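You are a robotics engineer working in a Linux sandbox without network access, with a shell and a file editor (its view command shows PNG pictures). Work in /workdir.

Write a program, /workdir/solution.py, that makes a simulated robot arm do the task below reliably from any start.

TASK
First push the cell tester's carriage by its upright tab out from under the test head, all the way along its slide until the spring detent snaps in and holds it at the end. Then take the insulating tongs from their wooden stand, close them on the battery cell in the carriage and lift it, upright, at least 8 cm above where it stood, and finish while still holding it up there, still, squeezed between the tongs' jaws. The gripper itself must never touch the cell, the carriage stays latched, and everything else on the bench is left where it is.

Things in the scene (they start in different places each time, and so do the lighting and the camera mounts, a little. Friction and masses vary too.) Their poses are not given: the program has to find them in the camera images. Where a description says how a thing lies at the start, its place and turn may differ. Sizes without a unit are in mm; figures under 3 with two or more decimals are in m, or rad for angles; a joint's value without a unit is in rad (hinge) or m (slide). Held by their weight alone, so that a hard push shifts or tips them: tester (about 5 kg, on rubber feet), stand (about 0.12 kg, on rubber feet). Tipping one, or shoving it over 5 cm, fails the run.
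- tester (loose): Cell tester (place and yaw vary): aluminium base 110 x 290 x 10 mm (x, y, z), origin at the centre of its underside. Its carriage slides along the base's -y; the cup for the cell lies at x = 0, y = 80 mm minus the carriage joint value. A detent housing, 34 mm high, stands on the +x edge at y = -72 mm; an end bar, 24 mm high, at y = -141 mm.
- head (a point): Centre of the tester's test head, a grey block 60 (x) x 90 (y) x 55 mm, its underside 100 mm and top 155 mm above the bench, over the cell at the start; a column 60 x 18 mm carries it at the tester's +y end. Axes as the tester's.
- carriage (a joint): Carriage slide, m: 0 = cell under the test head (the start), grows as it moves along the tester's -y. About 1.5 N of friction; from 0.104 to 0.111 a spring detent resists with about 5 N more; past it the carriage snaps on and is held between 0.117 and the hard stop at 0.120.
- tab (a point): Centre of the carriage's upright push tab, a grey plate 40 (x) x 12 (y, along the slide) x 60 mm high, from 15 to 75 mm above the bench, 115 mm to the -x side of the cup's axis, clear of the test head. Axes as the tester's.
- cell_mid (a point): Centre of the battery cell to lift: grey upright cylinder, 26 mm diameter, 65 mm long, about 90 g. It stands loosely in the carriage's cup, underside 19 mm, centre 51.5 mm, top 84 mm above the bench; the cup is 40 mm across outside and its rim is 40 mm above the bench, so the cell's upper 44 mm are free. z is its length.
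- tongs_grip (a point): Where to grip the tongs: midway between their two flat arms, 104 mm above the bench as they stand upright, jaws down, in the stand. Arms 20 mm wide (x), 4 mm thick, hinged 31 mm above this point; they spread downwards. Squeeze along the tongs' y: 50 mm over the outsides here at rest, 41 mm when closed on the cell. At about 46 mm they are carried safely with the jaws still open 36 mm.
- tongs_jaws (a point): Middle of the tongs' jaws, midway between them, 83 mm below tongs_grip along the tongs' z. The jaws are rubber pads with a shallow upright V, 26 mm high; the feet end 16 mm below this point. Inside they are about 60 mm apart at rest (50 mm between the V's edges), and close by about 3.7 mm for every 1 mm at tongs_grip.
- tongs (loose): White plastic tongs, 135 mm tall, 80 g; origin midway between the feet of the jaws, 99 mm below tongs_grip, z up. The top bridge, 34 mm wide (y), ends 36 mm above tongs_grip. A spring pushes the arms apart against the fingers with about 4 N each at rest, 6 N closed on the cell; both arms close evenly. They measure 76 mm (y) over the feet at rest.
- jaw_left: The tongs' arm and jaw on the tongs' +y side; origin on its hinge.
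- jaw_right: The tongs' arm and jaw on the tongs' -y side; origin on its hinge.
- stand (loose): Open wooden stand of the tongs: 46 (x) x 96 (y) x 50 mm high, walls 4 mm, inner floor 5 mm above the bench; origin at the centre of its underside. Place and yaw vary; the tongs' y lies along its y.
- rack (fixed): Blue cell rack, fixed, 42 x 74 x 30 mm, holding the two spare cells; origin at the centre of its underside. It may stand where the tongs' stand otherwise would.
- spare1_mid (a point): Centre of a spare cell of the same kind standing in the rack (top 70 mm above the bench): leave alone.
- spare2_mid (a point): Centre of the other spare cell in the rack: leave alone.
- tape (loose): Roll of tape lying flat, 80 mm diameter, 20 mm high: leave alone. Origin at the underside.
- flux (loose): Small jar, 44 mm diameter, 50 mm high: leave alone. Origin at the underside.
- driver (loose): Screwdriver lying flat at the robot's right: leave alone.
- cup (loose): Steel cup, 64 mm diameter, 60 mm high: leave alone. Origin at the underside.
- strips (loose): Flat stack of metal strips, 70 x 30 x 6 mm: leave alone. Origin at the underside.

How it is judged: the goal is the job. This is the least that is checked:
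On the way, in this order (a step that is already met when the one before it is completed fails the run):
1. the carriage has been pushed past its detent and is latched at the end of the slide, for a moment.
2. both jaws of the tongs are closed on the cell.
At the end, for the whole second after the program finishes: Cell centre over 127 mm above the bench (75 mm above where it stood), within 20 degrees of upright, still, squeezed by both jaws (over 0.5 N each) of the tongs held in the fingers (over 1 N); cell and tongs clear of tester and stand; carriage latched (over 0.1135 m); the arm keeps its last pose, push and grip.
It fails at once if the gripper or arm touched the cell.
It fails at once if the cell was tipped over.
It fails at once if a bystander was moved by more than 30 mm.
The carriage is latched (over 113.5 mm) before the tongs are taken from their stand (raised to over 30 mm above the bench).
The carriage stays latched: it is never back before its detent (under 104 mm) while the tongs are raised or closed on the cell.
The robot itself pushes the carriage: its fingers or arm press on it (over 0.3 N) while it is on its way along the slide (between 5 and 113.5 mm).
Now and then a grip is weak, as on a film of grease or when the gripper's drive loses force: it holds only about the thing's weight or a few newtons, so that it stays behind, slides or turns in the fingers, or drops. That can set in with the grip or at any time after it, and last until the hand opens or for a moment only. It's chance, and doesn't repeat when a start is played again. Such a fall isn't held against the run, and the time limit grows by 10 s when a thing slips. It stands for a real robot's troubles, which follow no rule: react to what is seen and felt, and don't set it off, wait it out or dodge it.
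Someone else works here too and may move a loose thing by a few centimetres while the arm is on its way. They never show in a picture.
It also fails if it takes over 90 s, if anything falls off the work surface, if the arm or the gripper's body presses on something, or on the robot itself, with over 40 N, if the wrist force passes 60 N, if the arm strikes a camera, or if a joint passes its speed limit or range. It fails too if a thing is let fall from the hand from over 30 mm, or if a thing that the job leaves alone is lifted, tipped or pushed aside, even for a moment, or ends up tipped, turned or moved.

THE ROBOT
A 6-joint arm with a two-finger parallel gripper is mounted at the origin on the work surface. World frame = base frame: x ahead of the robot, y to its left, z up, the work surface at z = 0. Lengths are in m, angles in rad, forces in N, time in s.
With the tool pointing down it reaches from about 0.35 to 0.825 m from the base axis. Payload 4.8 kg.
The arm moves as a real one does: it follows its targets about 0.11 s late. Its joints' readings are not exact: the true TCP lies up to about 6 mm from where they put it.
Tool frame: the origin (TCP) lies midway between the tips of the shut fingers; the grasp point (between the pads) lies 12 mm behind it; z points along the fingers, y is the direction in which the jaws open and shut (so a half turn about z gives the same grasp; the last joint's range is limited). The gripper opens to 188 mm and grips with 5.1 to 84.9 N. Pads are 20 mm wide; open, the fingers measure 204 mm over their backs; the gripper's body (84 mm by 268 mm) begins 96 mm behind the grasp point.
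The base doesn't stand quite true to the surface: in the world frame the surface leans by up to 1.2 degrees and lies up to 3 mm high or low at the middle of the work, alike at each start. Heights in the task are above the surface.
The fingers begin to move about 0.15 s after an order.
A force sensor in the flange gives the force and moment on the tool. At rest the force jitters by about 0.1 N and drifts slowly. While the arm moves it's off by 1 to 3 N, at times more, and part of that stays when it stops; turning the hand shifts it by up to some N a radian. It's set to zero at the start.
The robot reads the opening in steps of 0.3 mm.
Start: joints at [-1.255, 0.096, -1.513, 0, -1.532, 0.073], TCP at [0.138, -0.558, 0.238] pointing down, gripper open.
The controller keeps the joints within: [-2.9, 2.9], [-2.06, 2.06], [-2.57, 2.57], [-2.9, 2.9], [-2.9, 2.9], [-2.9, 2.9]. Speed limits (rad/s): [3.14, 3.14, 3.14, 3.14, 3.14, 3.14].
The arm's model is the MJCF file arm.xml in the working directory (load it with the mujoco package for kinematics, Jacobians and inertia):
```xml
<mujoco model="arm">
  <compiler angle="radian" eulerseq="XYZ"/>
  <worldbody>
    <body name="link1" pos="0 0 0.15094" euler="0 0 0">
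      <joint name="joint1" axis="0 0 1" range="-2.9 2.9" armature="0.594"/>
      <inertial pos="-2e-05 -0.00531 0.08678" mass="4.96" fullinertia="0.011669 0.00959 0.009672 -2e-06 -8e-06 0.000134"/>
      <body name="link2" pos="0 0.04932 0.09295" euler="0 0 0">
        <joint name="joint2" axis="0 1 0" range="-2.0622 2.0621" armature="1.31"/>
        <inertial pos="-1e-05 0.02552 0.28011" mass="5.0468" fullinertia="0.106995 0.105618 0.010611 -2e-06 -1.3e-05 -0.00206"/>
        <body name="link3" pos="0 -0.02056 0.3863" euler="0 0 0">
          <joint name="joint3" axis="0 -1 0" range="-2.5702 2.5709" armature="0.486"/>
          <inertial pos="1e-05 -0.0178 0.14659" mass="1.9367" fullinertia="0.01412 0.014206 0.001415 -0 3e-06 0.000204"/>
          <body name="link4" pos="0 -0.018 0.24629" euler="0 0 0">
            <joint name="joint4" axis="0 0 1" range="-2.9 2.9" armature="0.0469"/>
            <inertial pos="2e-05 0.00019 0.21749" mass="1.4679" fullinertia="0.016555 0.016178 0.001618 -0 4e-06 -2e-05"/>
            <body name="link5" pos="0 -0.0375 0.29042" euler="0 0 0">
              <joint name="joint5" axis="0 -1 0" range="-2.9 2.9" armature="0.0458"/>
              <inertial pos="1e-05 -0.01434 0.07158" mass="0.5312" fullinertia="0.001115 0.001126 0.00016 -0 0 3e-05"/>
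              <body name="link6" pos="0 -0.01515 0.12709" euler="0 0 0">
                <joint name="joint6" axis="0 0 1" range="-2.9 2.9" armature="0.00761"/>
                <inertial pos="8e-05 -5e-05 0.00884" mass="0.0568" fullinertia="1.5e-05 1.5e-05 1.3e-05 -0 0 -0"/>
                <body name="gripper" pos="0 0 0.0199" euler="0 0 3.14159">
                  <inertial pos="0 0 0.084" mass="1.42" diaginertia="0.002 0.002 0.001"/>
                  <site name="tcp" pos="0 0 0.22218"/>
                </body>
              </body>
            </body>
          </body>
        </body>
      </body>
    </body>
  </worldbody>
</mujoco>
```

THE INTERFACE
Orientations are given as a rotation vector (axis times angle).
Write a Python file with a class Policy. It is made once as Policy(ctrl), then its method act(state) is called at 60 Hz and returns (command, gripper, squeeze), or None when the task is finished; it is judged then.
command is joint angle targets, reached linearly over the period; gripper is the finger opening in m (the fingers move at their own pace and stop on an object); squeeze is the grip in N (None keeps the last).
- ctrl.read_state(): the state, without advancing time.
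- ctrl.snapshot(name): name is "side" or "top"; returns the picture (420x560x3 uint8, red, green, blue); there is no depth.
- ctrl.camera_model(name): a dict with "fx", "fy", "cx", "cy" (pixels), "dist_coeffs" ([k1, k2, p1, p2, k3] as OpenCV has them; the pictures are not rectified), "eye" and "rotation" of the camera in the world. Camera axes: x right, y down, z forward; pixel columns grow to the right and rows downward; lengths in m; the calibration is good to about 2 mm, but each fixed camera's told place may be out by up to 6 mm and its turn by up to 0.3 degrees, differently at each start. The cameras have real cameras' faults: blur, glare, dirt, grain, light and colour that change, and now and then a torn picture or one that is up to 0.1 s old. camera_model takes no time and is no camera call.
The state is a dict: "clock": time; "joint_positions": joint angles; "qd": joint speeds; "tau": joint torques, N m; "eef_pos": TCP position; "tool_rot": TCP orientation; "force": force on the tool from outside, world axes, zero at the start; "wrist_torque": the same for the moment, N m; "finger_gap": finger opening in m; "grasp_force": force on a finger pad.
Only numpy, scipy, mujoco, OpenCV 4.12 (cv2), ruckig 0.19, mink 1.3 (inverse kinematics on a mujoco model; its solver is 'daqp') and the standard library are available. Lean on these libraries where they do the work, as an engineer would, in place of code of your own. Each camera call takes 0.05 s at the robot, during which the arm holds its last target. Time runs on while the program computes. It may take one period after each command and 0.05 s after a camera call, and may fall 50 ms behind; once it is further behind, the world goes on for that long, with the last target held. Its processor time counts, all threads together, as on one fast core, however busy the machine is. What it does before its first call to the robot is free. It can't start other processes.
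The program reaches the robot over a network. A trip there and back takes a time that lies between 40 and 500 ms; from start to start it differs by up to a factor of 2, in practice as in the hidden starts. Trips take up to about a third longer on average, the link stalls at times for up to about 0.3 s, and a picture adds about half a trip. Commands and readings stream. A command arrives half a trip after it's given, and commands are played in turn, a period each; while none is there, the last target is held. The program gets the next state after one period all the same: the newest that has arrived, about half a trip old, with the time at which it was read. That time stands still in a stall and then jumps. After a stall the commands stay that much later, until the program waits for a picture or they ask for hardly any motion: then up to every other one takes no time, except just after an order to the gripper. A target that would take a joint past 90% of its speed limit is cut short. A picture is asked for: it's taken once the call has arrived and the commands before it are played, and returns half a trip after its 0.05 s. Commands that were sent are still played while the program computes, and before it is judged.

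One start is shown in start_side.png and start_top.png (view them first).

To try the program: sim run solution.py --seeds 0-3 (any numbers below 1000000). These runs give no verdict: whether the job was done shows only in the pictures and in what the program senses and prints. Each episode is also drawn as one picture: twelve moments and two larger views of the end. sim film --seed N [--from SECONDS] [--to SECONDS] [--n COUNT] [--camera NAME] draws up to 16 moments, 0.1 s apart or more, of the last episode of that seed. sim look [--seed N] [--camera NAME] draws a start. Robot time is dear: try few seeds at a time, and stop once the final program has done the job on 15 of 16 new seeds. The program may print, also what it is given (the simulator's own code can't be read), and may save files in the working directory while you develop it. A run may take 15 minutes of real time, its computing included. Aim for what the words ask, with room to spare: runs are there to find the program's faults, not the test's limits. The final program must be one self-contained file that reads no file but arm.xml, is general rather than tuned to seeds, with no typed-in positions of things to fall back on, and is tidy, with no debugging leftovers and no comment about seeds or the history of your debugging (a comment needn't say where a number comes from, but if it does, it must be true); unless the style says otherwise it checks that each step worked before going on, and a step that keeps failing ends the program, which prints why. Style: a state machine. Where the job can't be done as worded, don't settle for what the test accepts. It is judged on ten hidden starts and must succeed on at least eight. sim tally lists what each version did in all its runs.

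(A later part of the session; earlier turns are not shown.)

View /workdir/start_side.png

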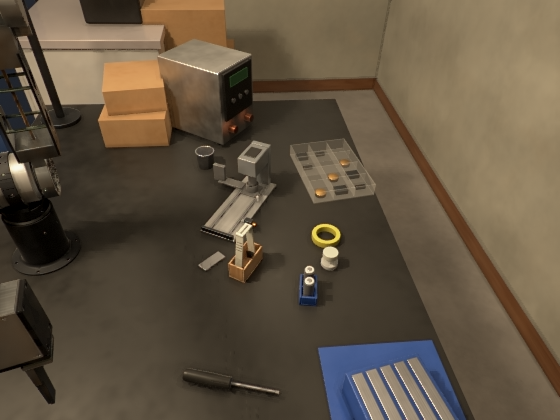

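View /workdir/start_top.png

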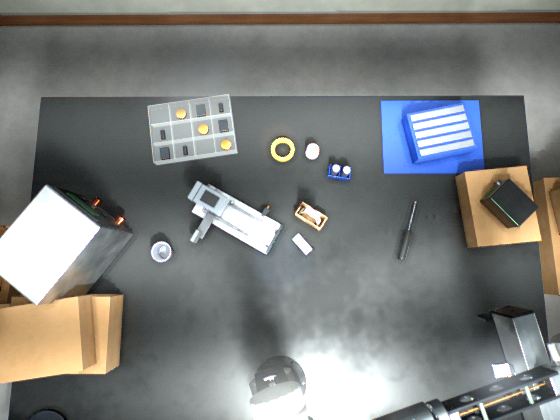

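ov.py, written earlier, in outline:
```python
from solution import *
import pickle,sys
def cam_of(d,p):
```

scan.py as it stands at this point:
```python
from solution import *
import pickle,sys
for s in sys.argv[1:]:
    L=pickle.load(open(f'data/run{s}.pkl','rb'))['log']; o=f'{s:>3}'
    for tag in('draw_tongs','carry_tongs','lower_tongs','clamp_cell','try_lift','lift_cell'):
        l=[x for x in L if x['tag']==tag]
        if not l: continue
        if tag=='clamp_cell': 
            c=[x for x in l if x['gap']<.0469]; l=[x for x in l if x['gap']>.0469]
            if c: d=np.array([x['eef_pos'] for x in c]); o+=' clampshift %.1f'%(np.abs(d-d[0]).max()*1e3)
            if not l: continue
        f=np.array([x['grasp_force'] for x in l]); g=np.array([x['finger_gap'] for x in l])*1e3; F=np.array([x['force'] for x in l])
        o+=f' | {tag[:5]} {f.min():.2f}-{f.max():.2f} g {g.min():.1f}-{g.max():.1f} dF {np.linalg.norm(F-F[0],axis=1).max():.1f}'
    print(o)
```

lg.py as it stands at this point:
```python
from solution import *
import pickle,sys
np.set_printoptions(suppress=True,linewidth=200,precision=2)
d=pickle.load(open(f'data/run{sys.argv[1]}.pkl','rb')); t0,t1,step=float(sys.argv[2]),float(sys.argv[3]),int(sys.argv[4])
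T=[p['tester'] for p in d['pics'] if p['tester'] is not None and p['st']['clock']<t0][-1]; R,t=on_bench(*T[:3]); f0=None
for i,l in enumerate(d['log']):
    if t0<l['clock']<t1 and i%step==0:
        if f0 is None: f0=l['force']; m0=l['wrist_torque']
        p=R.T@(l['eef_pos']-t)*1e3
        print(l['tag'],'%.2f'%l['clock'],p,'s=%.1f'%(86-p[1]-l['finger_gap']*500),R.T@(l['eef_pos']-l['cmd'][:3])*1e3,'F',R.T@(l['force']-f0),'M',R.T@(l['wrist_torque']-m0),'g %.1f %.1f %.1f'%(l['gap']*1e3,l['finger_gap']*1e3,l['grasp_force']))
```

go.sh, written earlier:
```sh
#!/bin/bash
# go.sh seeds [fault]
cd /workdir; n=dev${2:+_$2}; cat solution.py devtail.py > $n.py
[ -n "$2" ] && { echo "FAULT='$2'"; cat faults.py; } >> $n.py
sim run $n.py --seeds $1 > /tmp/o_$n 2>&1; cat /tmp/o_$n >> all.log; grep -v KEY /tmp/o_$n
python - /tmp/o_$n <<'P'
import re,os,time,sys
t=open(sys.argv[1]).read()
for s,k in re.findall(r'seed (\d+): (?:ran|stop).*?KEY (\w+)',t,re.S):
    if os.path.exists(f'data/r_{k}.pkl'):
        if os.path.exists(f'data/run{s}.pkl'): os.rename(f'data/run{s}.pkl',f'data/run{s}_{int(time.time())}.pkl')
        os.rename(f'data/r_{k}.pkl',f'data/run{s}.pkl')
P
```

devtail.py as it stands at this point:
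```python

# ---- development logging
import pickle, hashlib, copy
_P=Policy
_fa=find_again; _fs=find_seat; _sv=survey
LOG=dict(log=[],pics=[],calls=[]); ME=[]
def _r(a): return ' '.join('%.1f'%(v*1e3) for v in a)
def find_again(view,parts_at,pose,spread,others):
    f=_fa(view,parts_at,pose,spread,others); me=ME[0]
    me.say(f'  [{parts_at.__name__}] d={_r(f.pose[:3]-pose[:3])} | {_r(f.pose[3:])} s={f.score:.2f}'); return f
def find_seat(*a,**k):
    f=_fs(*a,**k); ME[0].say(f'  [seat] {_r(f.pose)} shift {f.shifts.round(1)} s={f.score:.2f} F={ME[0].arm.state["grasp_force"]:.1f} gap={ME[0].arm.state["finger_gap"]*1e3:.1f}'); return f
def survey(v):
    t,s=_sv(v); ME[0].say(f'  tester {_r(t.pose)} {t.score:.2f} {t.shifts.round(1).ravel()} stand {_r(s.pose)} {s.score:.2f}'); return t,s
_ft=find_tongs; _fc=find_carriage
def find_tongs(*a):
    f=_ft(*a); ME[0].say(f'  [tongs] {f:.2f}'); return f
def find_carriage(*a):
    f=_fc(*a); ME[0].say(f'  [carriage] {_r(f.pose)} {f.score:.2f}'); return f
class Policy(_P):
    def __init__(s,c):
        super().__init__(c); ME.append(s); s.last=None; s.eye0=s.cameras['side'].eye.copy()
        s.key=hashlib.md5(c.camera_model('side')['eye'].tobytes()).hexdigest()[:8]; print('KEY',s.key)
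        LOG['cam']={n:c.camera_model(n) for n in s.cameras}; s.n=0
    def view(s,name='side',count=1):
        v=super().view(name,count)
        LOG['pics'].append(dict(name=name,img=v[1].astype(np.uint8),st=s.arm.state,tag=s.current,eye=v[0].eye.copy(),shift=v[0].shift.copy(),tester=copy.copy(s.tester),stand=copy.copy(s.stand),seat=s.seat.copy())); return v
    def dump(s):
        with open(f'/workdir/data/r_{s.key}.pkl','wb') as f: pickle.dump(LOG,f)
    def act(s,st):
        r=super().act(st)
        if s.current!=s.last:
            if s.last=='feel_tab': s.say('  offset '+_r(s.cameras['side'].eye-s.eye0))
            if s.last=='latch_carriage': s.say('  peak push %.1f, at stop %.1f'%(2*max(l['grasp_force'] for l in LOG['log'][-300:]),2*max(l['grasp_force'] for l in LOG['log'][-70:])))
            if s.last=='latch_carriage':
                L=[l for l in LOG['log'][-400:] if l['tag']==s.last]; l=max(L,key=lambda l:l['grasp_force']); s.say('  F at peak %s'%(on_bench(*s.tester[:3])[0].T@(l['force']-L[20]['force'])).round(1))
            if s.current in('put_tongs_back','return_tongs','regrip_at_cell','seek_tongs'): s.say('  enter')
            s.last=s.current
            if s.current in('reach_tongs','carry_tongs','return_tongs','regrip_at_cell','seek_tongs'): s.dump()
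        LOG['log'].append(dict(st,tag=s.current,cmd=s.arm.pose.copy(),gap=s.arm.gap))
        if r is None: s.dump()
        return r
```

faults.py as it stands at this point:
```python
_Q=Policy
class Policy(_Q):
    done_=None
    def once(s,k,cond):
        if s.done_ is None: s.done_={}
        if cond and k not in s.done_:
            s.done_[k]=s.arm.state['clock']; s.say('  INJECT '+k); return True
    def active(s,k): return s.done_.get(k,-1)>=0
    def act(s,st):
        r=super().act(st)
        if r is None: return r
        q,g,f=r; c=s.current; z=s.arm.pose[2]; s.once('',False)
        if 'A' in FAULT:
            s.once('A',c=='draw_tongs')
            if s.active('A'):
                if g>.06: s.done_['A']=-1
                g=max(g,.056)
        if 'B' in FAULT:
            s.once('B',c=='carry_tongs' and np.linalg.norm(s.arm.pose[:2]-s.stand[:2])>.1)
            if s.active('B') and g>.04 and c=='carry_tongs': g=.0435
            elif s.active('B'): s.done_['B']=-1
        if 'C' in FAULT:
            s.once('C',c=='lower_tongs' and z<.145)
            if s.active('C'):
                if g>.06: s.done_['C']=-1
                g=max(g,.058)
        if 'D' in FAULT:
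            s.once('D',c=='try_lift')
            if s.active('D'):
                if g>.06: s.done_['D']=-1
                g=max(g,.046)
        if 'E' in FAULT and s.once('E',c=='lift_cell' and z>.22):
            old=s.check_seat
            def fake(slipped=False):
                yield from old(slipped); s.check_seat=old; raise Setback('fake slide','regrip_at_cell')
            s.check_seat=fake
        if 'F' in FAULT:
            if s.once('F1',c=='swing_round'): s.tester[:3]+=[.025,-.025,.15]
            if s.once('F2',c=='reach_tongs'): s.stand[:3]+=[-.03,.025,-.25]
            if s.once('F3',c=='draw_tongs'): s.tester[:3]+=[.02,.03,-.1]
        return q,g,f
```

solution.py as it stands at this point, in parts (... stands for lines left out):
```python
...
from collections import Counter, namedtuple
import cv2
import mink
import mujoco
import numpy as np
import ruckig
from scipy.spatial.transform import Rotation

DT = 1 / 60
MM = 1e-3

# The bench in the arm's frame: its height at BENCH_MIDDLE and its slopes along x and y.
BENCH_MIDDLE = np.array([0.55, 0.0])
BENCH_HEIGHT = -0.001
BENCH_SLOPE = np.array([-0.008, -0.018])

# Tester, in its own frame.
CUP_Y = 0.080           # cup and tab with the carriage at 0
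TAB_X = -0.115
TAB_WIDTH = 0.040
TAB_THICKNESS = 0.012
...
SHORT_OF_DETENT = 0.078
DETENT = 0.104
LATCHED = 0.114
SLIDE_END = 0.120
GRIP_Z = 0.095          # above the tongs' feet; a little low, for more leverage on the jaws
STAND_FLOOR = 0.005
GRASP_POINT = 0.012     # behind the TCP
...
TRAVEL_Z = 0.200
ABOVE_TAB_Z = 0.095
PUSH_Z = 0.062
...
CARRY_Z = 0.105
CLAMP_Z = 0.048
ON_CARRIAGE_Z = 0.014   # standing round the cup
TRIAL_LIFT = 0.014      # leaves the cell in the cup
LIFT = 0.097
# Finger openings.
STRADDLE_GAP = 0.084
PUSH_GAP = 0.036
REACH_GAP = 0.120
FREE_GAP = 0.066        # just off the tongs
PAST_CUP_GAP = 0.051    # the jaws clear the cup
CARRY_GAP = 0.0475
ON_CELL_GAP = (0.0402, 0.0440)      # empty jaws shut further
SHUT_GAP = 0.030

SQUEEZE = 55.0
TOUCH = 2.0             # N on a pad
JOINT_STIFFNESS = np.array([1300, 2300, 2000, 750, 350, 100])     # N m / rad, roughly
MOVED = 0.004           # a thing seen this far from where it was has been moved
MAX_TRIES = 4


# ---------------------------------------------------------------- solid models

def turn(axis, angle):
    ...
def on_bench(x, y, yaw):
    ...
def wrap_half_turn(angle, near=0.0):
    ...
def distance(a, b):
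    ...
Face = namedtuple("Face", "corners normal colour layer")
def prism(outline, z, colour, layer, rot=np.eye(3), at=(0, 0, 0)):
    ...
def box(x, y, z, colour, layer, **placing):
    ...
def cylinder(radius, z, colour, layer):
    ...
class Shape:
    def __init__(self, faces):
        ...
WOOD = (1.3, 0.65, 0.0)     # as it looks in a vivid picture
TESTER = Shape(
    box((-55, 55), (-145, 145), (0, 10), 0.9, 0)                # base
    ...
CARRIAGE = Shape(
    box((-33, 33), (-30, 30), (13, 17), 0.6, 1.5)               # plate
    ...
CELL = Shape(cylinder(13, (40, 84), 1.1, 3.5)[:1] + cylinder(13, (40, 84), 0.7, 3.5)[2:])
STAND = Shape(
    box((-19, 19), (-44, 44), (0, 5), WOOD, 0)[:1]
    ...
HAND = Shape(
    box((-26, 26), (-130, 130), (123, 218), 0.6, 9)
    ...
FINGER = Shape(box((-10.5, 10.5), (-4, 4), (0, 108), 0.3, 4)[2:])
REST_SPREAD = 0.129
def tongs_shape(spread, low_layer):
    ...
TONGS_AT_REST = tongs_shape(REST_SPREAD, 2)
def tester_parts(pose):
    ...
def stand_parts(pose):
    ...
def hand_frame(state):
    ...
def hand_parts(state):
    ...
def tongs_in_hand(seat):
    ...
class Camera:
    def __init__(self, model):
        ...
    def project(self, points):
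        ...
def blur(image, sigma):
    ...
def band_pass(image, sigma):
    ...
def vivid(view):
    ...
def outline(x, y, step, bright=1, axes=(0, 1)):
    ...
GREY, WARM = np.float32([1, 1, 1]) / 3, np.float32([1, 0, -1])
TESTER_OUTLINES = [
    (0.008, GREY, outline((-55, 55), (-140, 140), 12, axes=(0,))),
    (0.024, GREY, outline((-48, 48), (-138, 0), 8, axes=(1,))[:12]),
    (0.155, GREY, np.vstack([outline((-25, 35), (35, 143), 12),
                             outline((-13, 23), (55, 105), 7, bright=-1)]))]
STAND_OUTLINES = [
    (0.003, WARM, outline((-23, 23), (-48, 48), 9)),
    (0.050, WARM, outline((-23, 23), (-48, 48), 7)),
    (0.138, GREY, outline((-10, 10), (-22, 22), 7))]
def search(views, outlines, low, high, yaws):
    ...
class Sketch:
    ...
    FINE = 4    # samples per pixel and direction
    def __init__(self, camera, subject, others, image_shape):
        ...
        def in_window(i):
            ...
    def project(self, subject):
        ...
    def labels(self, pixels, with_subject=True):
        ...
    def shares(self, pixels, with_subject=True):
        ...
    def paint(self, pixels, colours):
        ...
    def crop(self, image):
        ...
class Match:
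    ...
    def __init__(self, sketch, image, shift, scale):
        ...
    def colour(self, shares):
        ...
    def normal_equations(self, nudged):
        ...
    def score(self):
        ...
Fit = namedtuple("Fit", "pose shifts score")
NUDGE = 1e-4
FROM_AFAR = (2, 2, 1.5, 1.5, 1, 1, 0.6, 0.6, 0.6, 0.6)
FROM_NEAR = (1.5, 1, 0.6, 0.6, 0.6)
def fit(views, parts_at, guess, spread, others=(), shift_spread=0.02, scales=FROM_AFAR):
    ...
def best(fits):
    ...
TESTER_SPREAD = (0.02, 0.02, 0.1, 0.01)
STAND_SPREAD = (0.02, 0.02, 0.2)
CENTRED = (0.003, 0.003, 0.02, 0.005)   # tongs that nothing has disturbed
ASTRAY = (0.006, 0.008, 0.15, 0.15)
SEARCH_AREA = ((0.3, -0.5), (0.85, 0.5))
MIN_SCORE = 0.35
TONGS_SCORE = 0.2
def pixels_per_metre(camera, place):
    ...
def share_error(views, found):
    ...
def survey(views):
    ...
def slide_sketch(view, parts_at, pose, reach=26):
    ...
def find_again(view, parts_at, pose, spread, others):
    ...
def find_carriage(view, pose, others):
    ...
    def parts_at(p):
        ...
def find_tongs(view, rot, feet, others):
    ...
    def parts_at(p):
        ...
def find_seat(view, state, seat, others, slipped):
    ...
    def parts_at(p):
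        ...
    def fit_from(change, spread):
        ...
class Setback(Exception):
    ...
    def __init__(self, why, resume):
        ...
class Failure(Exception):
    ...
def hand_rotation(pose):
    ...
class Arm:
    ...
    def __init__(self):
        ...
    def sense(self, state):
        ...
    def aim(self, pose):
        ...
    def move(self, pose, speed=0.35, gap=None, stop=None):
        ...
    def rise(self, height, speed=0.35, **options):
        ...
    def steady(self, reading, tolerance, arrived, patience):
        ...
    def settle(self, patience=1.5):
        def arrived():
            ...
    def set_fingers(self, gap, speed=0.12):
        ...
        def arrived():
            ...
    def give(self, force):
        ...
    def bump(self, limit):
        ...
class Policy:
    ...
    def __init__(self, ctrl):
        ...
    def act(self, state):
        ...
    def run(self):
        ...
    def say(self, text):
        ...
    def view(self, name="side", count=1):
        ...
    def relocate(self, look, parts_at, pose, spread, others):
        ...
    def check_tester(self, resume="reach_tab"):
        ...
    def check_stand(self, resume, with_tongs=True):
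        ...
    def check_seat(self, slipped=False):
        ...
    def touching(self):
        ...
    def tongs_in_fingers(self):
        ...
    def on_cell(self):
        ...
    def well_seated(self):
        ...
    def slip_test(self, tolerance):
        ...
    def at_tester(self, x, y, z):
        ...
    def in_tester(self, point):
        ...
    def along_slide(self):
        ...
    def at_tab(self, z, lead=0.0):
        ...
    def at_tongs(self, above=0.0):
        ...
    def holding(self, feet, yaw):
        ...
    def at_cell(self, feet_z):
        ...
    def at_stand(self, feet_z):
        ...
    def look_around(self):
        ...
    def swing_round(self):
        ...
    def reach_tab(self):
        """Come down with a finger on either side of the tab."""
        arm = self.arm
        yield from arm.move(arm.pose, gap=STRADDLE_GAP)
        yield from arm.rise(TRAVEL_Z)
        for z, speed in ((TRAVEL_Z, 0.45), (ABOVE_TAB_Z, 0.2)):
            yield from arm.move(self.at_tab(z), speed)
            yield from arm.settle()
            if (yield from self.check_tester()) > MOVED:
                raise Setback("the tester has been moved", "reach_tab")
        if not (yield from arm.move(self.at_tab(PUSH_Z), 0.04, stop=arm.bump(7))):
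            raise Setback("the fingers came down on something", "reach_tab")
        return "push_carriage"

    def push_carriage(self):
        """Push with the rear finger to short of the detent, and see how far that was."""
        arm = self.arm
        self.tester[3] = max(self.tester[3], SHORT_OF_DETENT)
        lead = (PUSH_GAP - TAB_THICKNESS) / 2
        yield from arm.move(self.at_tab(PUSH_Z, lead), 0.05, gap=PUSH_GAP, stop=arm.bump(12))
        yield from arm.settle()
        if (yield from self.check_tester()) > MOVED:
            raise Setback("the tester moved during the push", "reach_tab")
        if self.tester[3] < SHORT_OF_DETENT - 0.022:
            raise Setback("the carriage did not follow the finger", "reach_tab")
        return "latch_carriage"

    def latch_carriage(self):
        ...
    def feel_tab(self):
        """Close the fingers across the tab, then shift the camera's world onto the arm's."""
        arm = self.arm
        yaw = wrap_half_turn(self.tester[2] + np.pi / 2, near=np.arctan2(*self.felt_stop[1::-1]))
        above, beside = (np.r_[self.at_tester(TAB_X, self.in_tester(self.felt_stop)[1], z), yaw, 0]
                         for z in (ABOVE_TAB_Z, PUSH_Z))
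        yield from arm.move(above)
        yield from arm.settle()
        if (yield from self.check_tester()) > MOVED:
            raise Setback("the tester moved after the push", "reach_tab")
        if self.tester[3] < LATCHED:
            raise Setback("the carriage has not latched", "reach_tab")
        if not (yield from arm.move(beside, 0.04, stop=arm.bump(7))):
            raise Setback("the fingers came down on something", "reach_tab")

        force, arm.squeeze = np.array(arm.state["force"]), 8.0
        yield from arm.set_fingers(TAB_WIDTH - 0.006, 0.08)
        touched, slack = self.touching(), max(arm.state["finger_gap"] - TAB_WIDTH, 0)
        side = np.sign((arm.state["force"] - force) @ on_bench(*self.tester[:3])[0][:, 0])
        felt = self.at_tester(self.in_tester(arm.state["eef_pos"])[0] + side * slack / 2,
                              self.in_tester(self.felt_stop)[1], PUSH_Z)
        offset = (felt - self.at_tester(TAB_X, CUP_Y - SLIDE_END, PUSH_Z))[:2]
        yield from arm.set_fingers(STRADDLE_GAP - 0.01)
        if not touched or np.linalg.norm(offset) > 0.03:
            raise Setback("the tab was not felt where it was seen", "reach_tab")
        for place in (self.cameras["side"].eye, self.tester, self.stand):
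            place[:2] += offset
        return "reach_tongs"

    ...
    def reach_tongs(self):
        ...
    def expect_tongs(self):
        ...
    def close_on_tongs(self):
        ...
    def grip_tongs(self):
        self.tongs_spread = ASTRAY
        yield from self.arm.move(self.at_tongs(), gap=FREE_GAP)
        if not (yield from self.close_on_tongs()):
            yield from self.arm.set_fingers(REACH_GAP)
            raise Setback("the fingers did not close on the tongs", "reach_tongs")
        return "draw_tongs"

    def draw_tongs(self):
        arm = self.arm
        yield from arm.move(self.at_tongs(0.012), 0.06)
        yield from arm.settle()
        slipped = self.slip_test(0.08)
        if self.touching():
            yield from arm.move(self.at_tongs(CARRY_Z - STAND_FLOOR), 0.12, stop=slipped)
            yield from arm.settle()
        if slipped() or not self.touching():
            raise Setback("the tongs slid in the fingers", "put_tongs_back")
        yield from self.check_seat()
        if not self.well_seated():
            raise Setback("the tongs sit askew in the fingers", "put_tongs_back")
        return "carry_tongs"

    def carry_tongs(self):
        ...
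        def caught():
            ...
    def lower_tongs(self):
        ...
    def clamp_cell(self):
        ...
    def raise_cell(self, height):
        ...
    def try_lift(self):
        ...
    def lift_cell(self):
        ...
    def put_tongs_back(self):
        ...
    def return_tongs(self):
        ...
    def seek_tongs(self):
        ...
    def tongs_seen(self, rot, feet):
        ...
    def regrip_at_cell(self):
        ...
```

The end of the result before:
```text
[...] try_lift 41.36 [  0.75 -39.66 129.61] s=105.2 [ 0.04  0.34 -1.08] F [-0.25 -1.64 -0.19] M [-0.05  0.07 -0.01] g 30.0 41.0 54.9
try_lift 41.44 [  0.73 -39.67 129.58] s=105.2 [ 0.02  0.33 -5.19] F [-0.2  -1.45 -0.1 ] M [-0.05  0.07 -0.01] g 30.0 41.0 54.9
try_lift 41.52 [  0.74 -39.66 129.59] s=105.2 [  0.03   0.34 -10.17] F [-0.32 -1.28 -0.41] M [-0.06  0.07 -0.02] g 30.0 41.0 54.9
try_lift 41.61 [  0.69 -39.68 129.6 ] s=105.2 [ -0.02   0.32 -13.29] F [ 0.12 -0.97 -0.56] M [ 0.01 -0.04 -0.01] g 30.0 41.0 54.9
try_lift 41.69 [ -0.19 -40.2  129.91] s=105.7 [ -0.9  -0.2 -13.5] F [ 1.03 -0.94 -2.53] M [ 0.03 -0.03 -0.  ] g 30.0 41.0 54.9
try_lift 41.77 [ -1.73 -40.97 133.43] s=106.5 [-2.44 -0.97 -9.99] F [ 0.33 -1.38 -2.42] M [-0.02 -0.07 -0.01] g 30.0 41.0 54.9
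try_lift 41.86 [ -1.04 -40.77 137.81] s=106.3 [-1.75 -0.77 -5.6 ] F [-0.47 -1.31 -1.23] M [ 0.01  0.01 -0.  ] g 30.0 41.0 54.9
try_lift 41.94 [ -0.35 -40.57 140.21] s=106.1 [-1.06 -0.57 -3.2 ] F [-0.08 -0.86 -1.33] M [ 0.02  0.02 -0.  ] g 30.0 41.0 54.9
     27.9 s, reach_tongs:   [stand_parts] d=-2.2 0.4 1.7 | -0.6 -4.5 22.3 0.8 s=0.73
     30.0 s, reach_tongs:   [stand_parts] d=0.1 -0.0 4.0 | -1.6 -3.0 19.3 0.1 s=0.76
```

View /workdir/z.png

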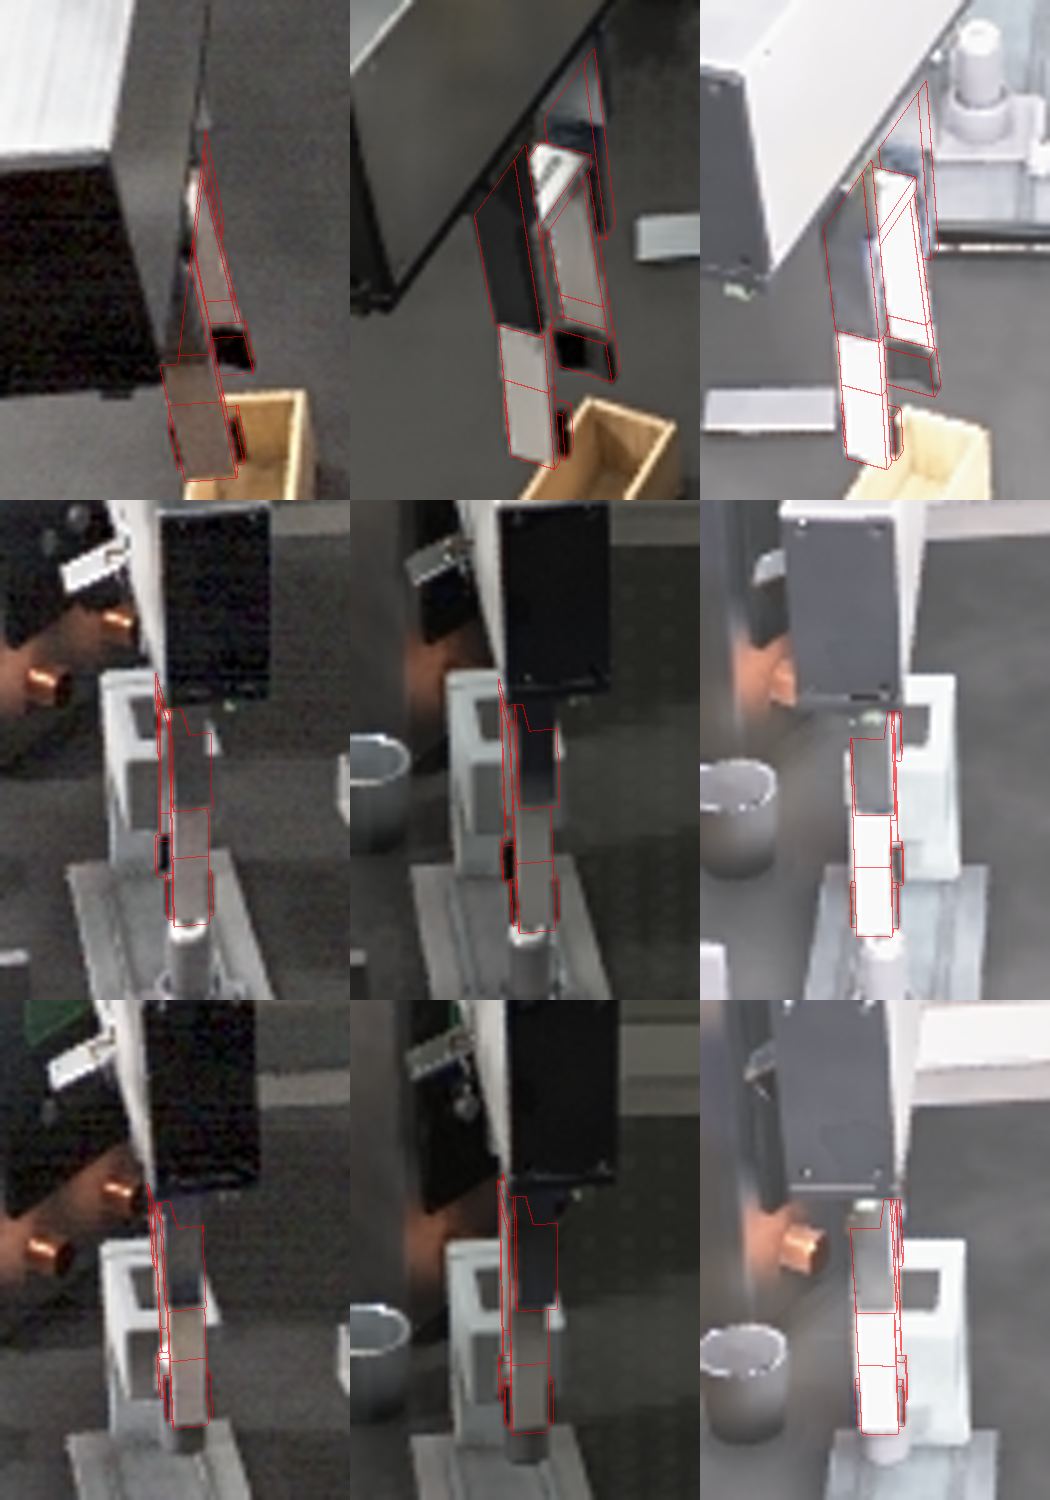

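```bash
cd /workdir; cat > reg.py <<'E'
from ov import *
np.set_printoptions(suppress=True,precision=1,linewidth=200)
rows=[]
for s in list(range(17))+list(range(100,108)):
    d=pickle.load(open(f'data/run{s}.pkl','rb')); L=d['log']
    g=[l for l in L if l['tag']=='grip_tongs']; t0=g[0]['clock']; g=[l for l in g if l['clock']<t0+3]
    p=[p for p in d['pics'] if p['tag']=='draw_tongs' or p['tag']=='seek_tongs'][0]; cam=cam_of(d,p); off=(p['eye']-d['cam']['side']['eye'])[:2]
    if p['tag']!='draw_tongs': continue
    i=next(i for i,l in enumerate(g) if l['grasp_force']>.05); R,tcp=hand_frame(g[i]); w=.0531 if s<100 else .0541
    mag=max((g[i]['finger_gap']-w)/2,0); k=[l for l in g[i:i+25] if l['finger_gap']>w+.0005] or g[i:i+1]
    M=np.mean([l['wrist_torque'] for l in k],0)-g[i-5]['wrist_torque']; sg=np.sign(M@R[:,0])
    cmd=g[-1]['cmd'][:3]; ey=(tcp-cmd)@R[:,1]+sg*mag
    q=[p for p in d['pics'] if p['tag']=='carry_tongs'][0]; ex=q['seat'][0]-.083*q['seat'][2]*0
    err=(R[:2,:2]@[ex,ey])
    tab=p['tester'][:2]; Jt=pixels_per_metre(cam,p['tester']); Js=pixels_per_metre(cam,p['stand'])
    ch=np.linalg.solve(Js,Jt@off)-off   # change of the estimate if the offset were a pixel shift
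    rows.append(np.r_[err,ch,p['stand'][:2]-tab]*1e3); print(s,'off',off*1e3,'err',err*1e3,'ch',ch*1e3,'d',(p['stand'][:2]-tab)*1e3)
r=np.array(rows)
for k in(0,1):
    A=np.c_[np.ones(len(r)),r[:,2+k]]; c=np.linalg.lstsq(A,r[:,k],rcond=None)[0]; print(np.round(c,2).tolist(),r[:,k].std(),(r[:,k]-A@c).std())
E
python reg.py
```

```text
0 off [-2.8 -3.9] err [0.3 4.2] ch [0.6 1.4] d [ -36.9 -324.1]
1 off [ 6.3 -4.7] err [-0.5  5.8] ch [-1.4  1.7] d [  15.7 -376.7]
2 off [-6.4  0.4] err [-1.2  0.2] ch [1. 0.] d [  29.  -292.9]
3 off [-4.  -2.2] err [-1.2  0.5] ch [0.8 0.8] d [ -18.7 -302.7]
4 off [-1.9 -0.5] err [-0.6  3.5] ch [0.3 0.1] d [-153.2 -233.1]
5 off [ 1.  -2.3] err [-1.5  3. ] ch [-0.3  1.1] d [ -29.1 -506.7]
6 off [-0.  -0.2] err [-0.6  0.6] ch [-0.   0.1] d [ 182.2 -255.5]
7 off [2.8 1.6] err [-1.5  0.2] ch [-0.7 -0.7] d [ -93.5 -385.2]
8 off [ 1.2 -6.9] err [0.9 5.8] ch [-0.1  2.5] d [ -55.4 -339. ]
9 off [-1.5 -2.7] err [-0.8  1.1] ch [0.3 1.3] d [  81.3 -484.2]
10 off [4.1 3.9] err [0.7 0.9] ch [-0.4 -1.2] d [ 113.3 -295.1]
11 off [5.5 0.8] err [-0.3  2.4] ch [-0.9 -0.3] d [  84.  -308.9]
12 off [ 2.1 -8.1] err [1.6 3.6] ch [-0.6  2.6] d [  59.5 -320.2]
13 off [ 4.6 -3.8] err [-0.   1.2] ch [-0.7  1. ] d [   6.6 -270.8]
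15 off [ 0.1 -4.9] err [1.3 4.1] ch [0.3 1.2] d [-102.6 -204.6]
16 off [-0.4  1.9] err [-2.1  3.2] ch [ 0.1 -0.7] d [  13.  -313.8]
100 off [3.  5.5] err [-0.2  1.2] ch [-0.4 -2.2] d [  95.9 -380.2]
101 off [ 0.7 -1.2] err [-2.4  4.4] ch [-0.1  0.5] d [-145.6 -389.5]
102 off [-4.  -3.8] err [-1.3  6.4] ch [0.9 1.4] d [ -62.  -359.6]
103 off [  3.1 -16.7] err [-0.1  6.8] ch [0.2 8.8] d [-192.7 -544.9]
104 off [ 6.  -4.7] err [ 0.7 -0.2] ch [-1.   1.5] d [ -53.4 -329.2]
105 off [-2.3 -6.8] err [2.8 6.4] ch [0.3 2.7] d [  74.4 -396.4]
106 off [-1.7  2.9] err [-0.2 -0.1] ch [ 0.3 -1.2] d [-108.  -404.5]
107 off [1.5 4.7] err [-3.4  0.1] ch [-0.6 -2.2] d [-115.5 -468.2]
[-0.41, -0.09] 1.331159157326721 1.3299985307666033
[2.13, 0.7] 2.309989119660214 1.7542094590746402
```

```bash
cd /workdir; python - <<'E'
t=open('solution.py').read()
def rep(a,b,c=1):
    global t
    assert a in t,a
    t=t.replace(a,b)
rep("BENCH_HEIGHT = -0.001\n","BENCH_HEIGHT = -0.0015\n"); rep("-0.008, -0.018","-0.008, -0.014")
rep('''        for place in (self.cameras["side"].eye, self.tester, self.stand):
            place[:2] += offset
''','''        camera = self.cameras["side"]
        pixels = pixels_per_metre(camera, self.tester) @ offset
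        camera.shift -= pixels
        self.tester[:2] += offset
        self.stand[:2] += np.linalg.solve(pixels_per_metre(camera, self.stand), pixels)
''')
rep("then shift the camera's world onto the arm's.","then shift the side picture to agree with the arm.")
rep('''        yield from arm.settle()
        slipped = self.slip_test(0.08)
        if self.touching():''','''        yield from arm.settle()
        if arm.state["grasp_force"] > CANTED:
            yield from arm.set_fingers(PARALLEL_GAP, 0.04)
            yield from arm.set_fingers(CARRY_GAP, 0.04)
        slipped = self.slip_test(0.08)
        if self.touching():''')
rep('''    def draw_tongs(self):
''','''    def draw_tongs(self):
        """Lift the tongs off the stand's floor, square them if need be, and draw them out."""
''')
rep("ON_CELL_GAP =","PARALLEL_GAP = 0.042    # the arms lie flat on the pads\nON_CELL_GAP =")
rep("JOINT_STIFFNESS =","CANTED = 4.5            # N; tongs that hang square in the fingers press with less\nJOINT_STIFFNESS =")
open('solution.py','w').write(t)
t=open('devtail.py').read()
rep("s.say('  offset '+_r(s.cameras['side'].eye-s.eye0))","s.say('  offset '+_r((s.tester-LOG['pics'][-1]['tester'])[:2]))")
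open('devtail.py','w').write(t)
t=open('faults.py').read()
rep("        return q,g,f\n","""        if 'G' in FAULT and s.once('G',c=='grip_tongs'): s.stand[4]-=.008
        if 'H' in FAULT:
            s.once('H',c=='carry_tongs' and np.linalg.norm(s.arm.pose[:2]-s.stand[:2])>.1)
            if s.active('H'):
                if g>.06: s.done_['H']=-1
                g=max(g,.06)
        return q,g,f
""")
open('faults.py','w').write(t)
E
(./go.sh 103 > /tmp/a1 &  ./go.sh 17 GE > /tmp/a2 & ./go.sh 18 BC > /tmp/a3 & ./go.sh 21 H >/tmp/a4 ; wait); cat /tmp/a[1-4] | grep -v -E "_parts\] d=-?[0-2]\.[0-9] -?[0-2]\.[0-9] |F at peak|\[carriage|printed"; python scan.py 103 17
```

```text
seed 103: ran (47.57 s, 4.09 s of it while the program computed)
  peaks (forces smoothed over 0.04 s; joint_speed as a share of its limit): {'wrist_N': 20.12, 'joint_speed': 0.52}
      1.4 s, look_around:   tester 566.5 234.7 67.1 -0.1 0.79 [-0. -0.  0. -0.] stand 375.6 -310.0 -67.9 -0.8 -4.2 20.4 1.3 0.76
     17.7 s, feel_tab:   peak push 19.0, at stop 13.0
     24.1 s, reach_tongs:   offset 3.1 -16.4
     35.0 s, draw_tongs:   [seat] 0.6 -4.2 8.4 shift [[0.  0.1]] s=0.60 F=3.7 gap=47.7
     39.4 s, carry_tongs:   [seat] 2.3 -2.2 35.9 shift [[-0.1 -0.1]] s=0.55 F=3.7 gap=47.7
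     43.6 s, try_lift:   [seat] 2.5 -1.2 39.1 shift [[ 0.  -0.2]] s=0.69 F=54.9 gap=41.0
     45.8 s, lift_cell:   [seat] 1.7 -1.8 12.3 shift [[-0.6 -0.1]] s=0.73 F=54.9 gap=41.0
     46.1 s, done: the carriage is latched and the cell is held up in the tongs
seed 103 drawn, picture: /workdir/pics/film_55_103.png
1 run
seed 17: ran (57.3 s, 5.01 s of it while the program computed)
  peaks (forces smoothed over 0.04 s; joint_speed as a share of its limit): {'wrist_N': 19.44, 'joint_speed': 0.52}
      1.4 s, look_around:   tester 503.4 34.9 -570.7 0.7 0.81 [ 0. -0.  0.  0.] stand 630.9 -207.2 -177.1 0.5 -1.1 -5.3 0.7 0.80
     15.6 s, feel_tab:   peak push 19.5, at stop 8.4
     21.4 s, reach_tongs:   offset 3.4 -6.7
     26.8 s, grip_tongs:   INJECT G
     31.6 s, draw_tongs:   [seat] -0.1 -3.2 -11.2 shift [[0.4 0.3]] s=0.65 F=3.8 gap=47.7
     34.7 s, carry_tongs:   [seat] -0.7 0.4 -19.2 shift [[ 0.1 -0.2]] s=0.59 F=3.8 gap=47.7
     38.7 s, try_lift:   [seat] -1.5 -0.8 -24.8 shift [[-0.2  0.2]] s=0.68 F=55.0 gap=41.0
     40.1 s, lift_cell:   INJECT E
     40.9 s, lift_cell:   [seat] -1.8 2.9 -45.4 shift [[-1.  -0.2]] s=0.57 F=55.0 gap=41.0
     41.2 s, lift_cell: fake slide
     41.2 s, regrip_at_cell:   enter
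     50.5 s, regrip_at_cell:   [seat] -2.0 -0.7 17.1 shift [[0.  0.1]] s=0.56 F=3.6 gap=47.7
     53.4 s, try_lift:   [seat] -1.2 -1.3 15.2 shift [[-0.2  0.3]] s=0.57 F=54.9 gap=41.6
     55.5 s, lift_cell:   [seat] -2.5 0.8 45.3 shift [[-0.7  0. ]] s=0.58 F=54.9 gap=41.6
     55.9 s, done: the carriage is latched and the cell is held up in the tongs
seed 17 drawn, picture: /workdir/pics/film_54_17.png
1 run
seed 18: ran (77.26 s, 6.2 s of it while the program computed)
  peaks (forces smoothed over 0.04 s; joint_speed as a share of its limit): {'wrist_N': 20.1, 'joint_speed': 0.52}
      1.5 s, look_around:   tester 546.8 119.3 -461.5 2.1 0.71 [-0. -0.  0. -0.] stand 510.2 -278.4 -189.8 1.6 -0.6 3.5 1.6 0.73
     17.8 s, feel_tab:   peak push 19.1, at stop 11.1
     24.1 s, reach_tongs:   offset -2.0 -10.9
     34.6 s, draw_tongs:   [seat] 0.5 -2.0 -1.9 shift [[-0.4 -0. ]] s=0.54 F=3.7 gap=47.7
     35.2 s, carry_tongs:   INJECT B
     35.8 s, carry_tongs: the tongs slipped on the way
     35.8 s, return_tongs:   enter
     38.8 s, return_tongs:   [seat] 0.2 -0.6 -7.4 shift [[-0.7  0. ]] s=0.53 F=55.0 gap=39.7
     45.9 s, seek_tongs:   enter
     47.8 s, seek_tongs:   [tongs] 0.60
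     56.5 s, draw_tongs:   [seat] 0.9 0.3 -8.4 shift [[-1.4 -0.1]] s=0.55 F=3.8 gap=47.7
     60.6 s, carry_tongs:   [seat] -2.3 0.5 8.4 shift [[-0.1  0.1]] s=0.81 F=3.8 gap=47.7
     61.9 s, lower_tongs:   INJECT C
     62.2 s, lower_tongs: the tongs slipped beside the cell
     62.2 s, regrip_at_cell:   enter
     70.5 s, regrip_at_cell:   [seat] 2.3 1.3 18.7 shift [[ 0.5 -0.3]] s=0.56 F=3.7 gap=47.7
     73.3 s, try_lift:   [seat] 2.9 0.5 27.1 shift [[ 0.1 -0.1]] s=0.75 F=54.7 gap=41.3
     75.4 s, lift_cell:   [seat] 1.6 -0.5 11.7 shift [[0.  0.4]] s=0.72 F=54.7 gap=41.3
     75.8 s, done: the carriage is latched and the cell is held up in the tongs
seed 18 drawn, picture: /workdir/pics/film_56_18.png
1 run
seed 21: ran (52.61 s, 3.61 s of it while the program computed)
  peaks (forces smoothed over 0.04 s; joint_speed as a share of its limit): {'wrist_N': 19.73, 'joint_speed': 0.52}
      1.4 s, look_around:   tester 507.0 164.9 -352.2 0.3 0.72 [-0.  0. -0. -0.] stand 471.1 -66.2 115.9 -1.6 -2.1 5.2 0.7 0.75
     16.5 s, feel_tab:   peak push 19.4, at stop 9.6
     22.4 s, reach_tongs:   offset -2.2 -7.0
     32.6 s, draw_tongs:   [seat] -0.3 -0.4 -13.7 shift [[0.  0.2]] s=0.66 F=3.7 gap=47.7
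     33.2 s, carry_tongs:   INJECT H
     33.7 s, carry_tongs: the tongs slipped on the way
     33.7 s, return_tongs:   enter
     38.0 s, return_tongs:   [seat] 0.4 -9.3 -248.1 shift [[0.3 0. ]] s=0.35 F=0.0 gap=59.8
     46.1 s, seek_tongs:   enter
     48.0 s, seek_tongs:   [tongs] -0.87
     50.4 s, seek_tongs:   [tongs] -0.99
     51.0 s, seek_tongs:   [tongs] -0.01
     51.0 s, seek_tongs: giving up: the tongs have fallen, and stand neither in the stand nor round the cell
seed 21 drawn, picture: /workdir/pics/film_53_21.png
1 run
103 | draw_ 3.65-5.07 g 47.7-47.7 dF 4.3 | carry 3.65-3.65 g 47.7-47.7 dF 5.4 | lower 3.65-3.65 g 47.7-47.7 dF 2.7 clampshift 0.1 | clamp 3.65-3.65 g 47.7-47.7 dF 0.3 | try_l 54.87-54.88 g 41.0-41.0 dF 3.0 | lift_ 54.88-54.88 g 41.0-41.0 dF 2.1
 17 | draw_ 3.77-4.18 g 47.7-47.7 dF 2.2 | carry 3.77-3.77 g 47.7-47.7 dF 8.5 | lower 3.77-3.77 g 47.7-47.7 dF 1.5 clampshift 1.7 | clamp 3.61-3.77 g 47.7-47.7 dF 1.0 | try_l 54.92-54.96 g 41.0-41.6 dF 3.1 | lift_ 54.92-54.96 g 41.0-41.6 dF 2.6
```

View /workdir/pics/film_53_21.png

```bash
cd /workdir; python lg.py 103 31 34.5 6 | awk '{print $1,$2,$(NF-2),$(NF-1),$NF}' | tr '\n' ';'; sim tally | tail -30
```

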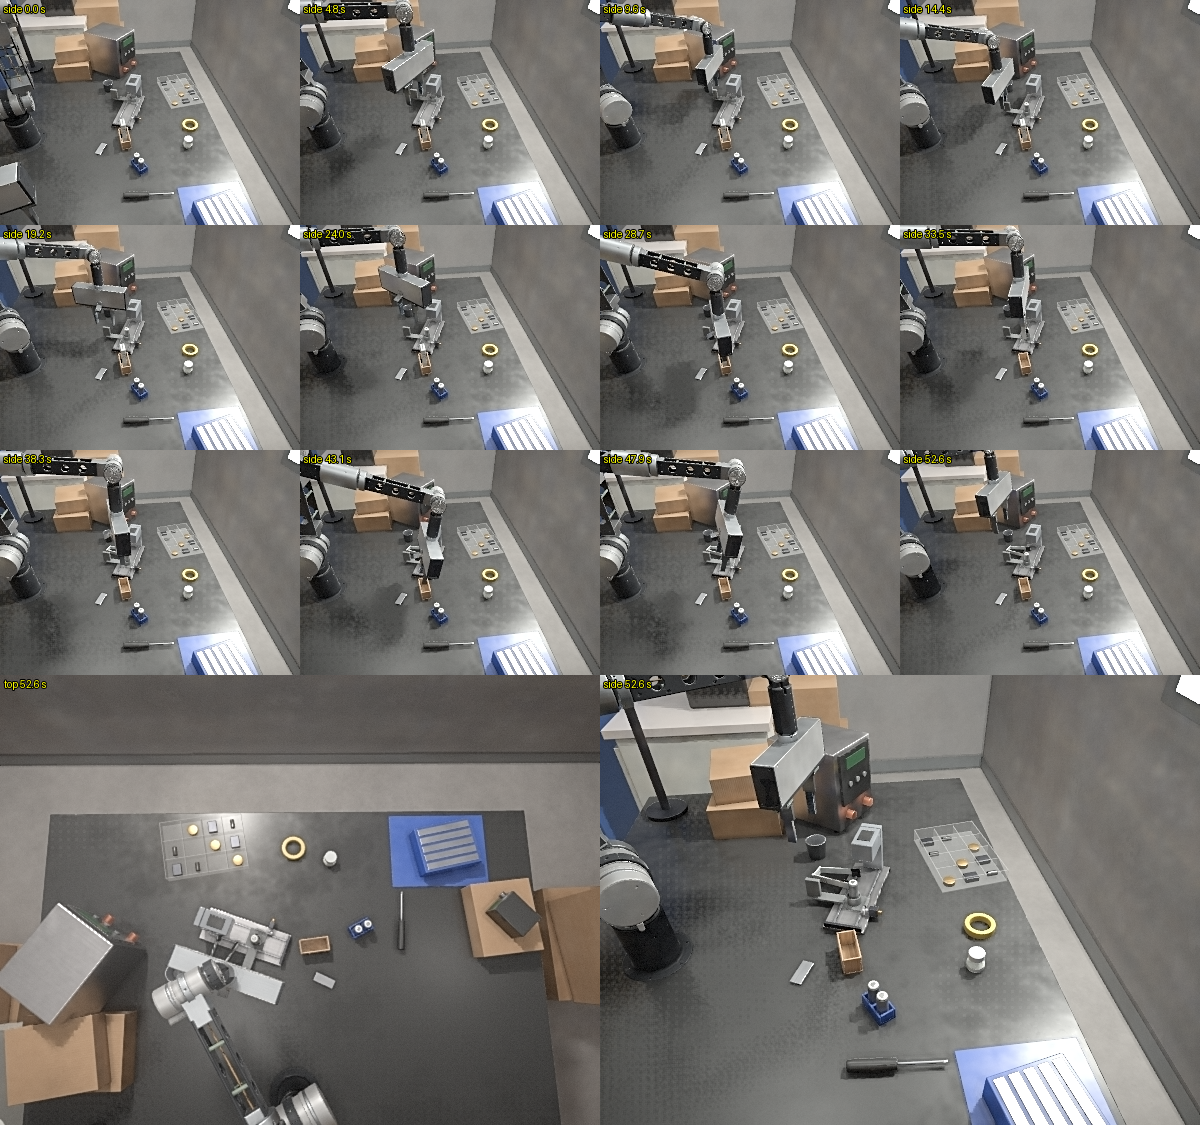

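```text
grip_tongs 31.04 62.7 75.2 0.0;grip_tongs 31.14 60.2 67.8 0.0;grip_tongs 31.24 57.8 65.9 0.0;grip_tongs 31.34 55.3 63.7 0.0;grip_tongs 31.44 52.8 61.4 0.0;grip_tongs 31.54 50.4 58.9 0.0;grip_tongs 31.64 47.9 56.6 0.4;grip_tongs 31.74 47.5 54.1 0.9;grip_tongs 31.84 47.5 51.5 4.5;grip_tongs 31.94 47.5 49.3 4.8;grip_tongs 32.04 47.5 47.7 5.1;grip_tongs 32.14 47.5 47.7 5.1;draw_tongs 32.24 47.5 47.7 4.8;draw_tongs 32.34 47.5 47.7 4.8;draw_tongs 32.44 47.5 47.7 4.8;draw_tongs 32.54 47.5 47.7 3.7;draw_tongs 32.64 47.5 47.7 3.7;draw_tongs 32.74 47.5 47.7 3.7;draw_tongs 32.84 47.5 47.7 3.7;draw_tongs 32.94 47.5 47.7 3.7;draw_tongs 33.04 47.5 47.7 3.7;draw_tongs 33.14 47.5 47.7 3.7;draw_tongs 33.24 47.5 47.7 3.7;draw_tongs 33.34 47.5 47.7 3.7;draw_tongs 33.44 47.5 47.7 3.7;draw_tongs 33.54 47.5 47.7 3.7;draw_tongs 33.64 47.5 47.7 3.7;draw_tongs 33.74 47.5 47.7 3.7;draw_tongs 33.84 47.5 47.7 3.7;draw_tongs 33.94 47.5 47.7 3.7;draw_tongs 34.04 47.5 47.7 3.7;draw_tongs 34.14 47.5 47.7 3.7;draw_tongs 34.24 47.5 47.7 3.7;draw_tongs 34.34 47.5 47.7 3.7;draw_tongs 34.44 47.5 47.7 3.7;versions 1-4: 24 runs
version 5, dev.py: 4 runs, on seeds 0-3; peak wrist force 25 N, highest fall 0 mm, largest shift of a thing to be left alone 12 mm
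version 6, dev.py: 4 runs, on seeds 0,2,4-5; peak wrist force 24 N, highest fall 0 mm, largest shift of a thing to be left alone 0 mm
version 7, dev.py: 8 runs, on seeds 6-13; peak wrist force 23 N, highest fall 0 mm, largest shift of a thing to be left alone 0 mm
version 8, dev.py: 1 runs, on seeds 12; peak wrist force 22 N, highest fall 0 mm, largest shift of a thing to be left alone 0 mm
version 9, dev_FC.py: 1 runs, on seeds 16; peak wrist force 21 N, highest fall 20 mm, largest shift of a thing to be left alone 0 mm
version 10, dev_DE.py: 1 runs, on seeds 15; peak wrist force 23 N, highest fall 0 mm, largest shift of a thing to be left alone 0 mm
version 11, dev_AB.py: 1 runs, on seeds 14; peak wrist force 24 N, highest fall 0 mm, largest shift of a thing to be left alone 0 mm
version 12, dev.py: 8 runs, on seeds 100-107; peak wrist force 25 N, highest fall 0 mm, largest shift of a thing to be left alone 0 mm
version 13, dev.py: 1 runs, on seeds 103; peak wrist force 20 N, highest fall 0 mm, largest shift of a thing to be left alone 0 mm
version 14, dev_H.py: 1 runs, on seeds 21; peak wrist force 20 N, highest fall 19 mm, largest shift of a thing to be left alone 0 mm
version 15, dev_GE.py: 1 runs, on seeds 17; peak wrist force 19 N, highest fall 0 mm, largest shift of a thing to be left alone 0 mm
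version 16, dev_BC.py: 1 runs, on seeds 18; peak wrist force 20 N, highest fall 24 mm, largest shift of a thing to be left alone 0 mm
The program as it stands hasn't run.
```

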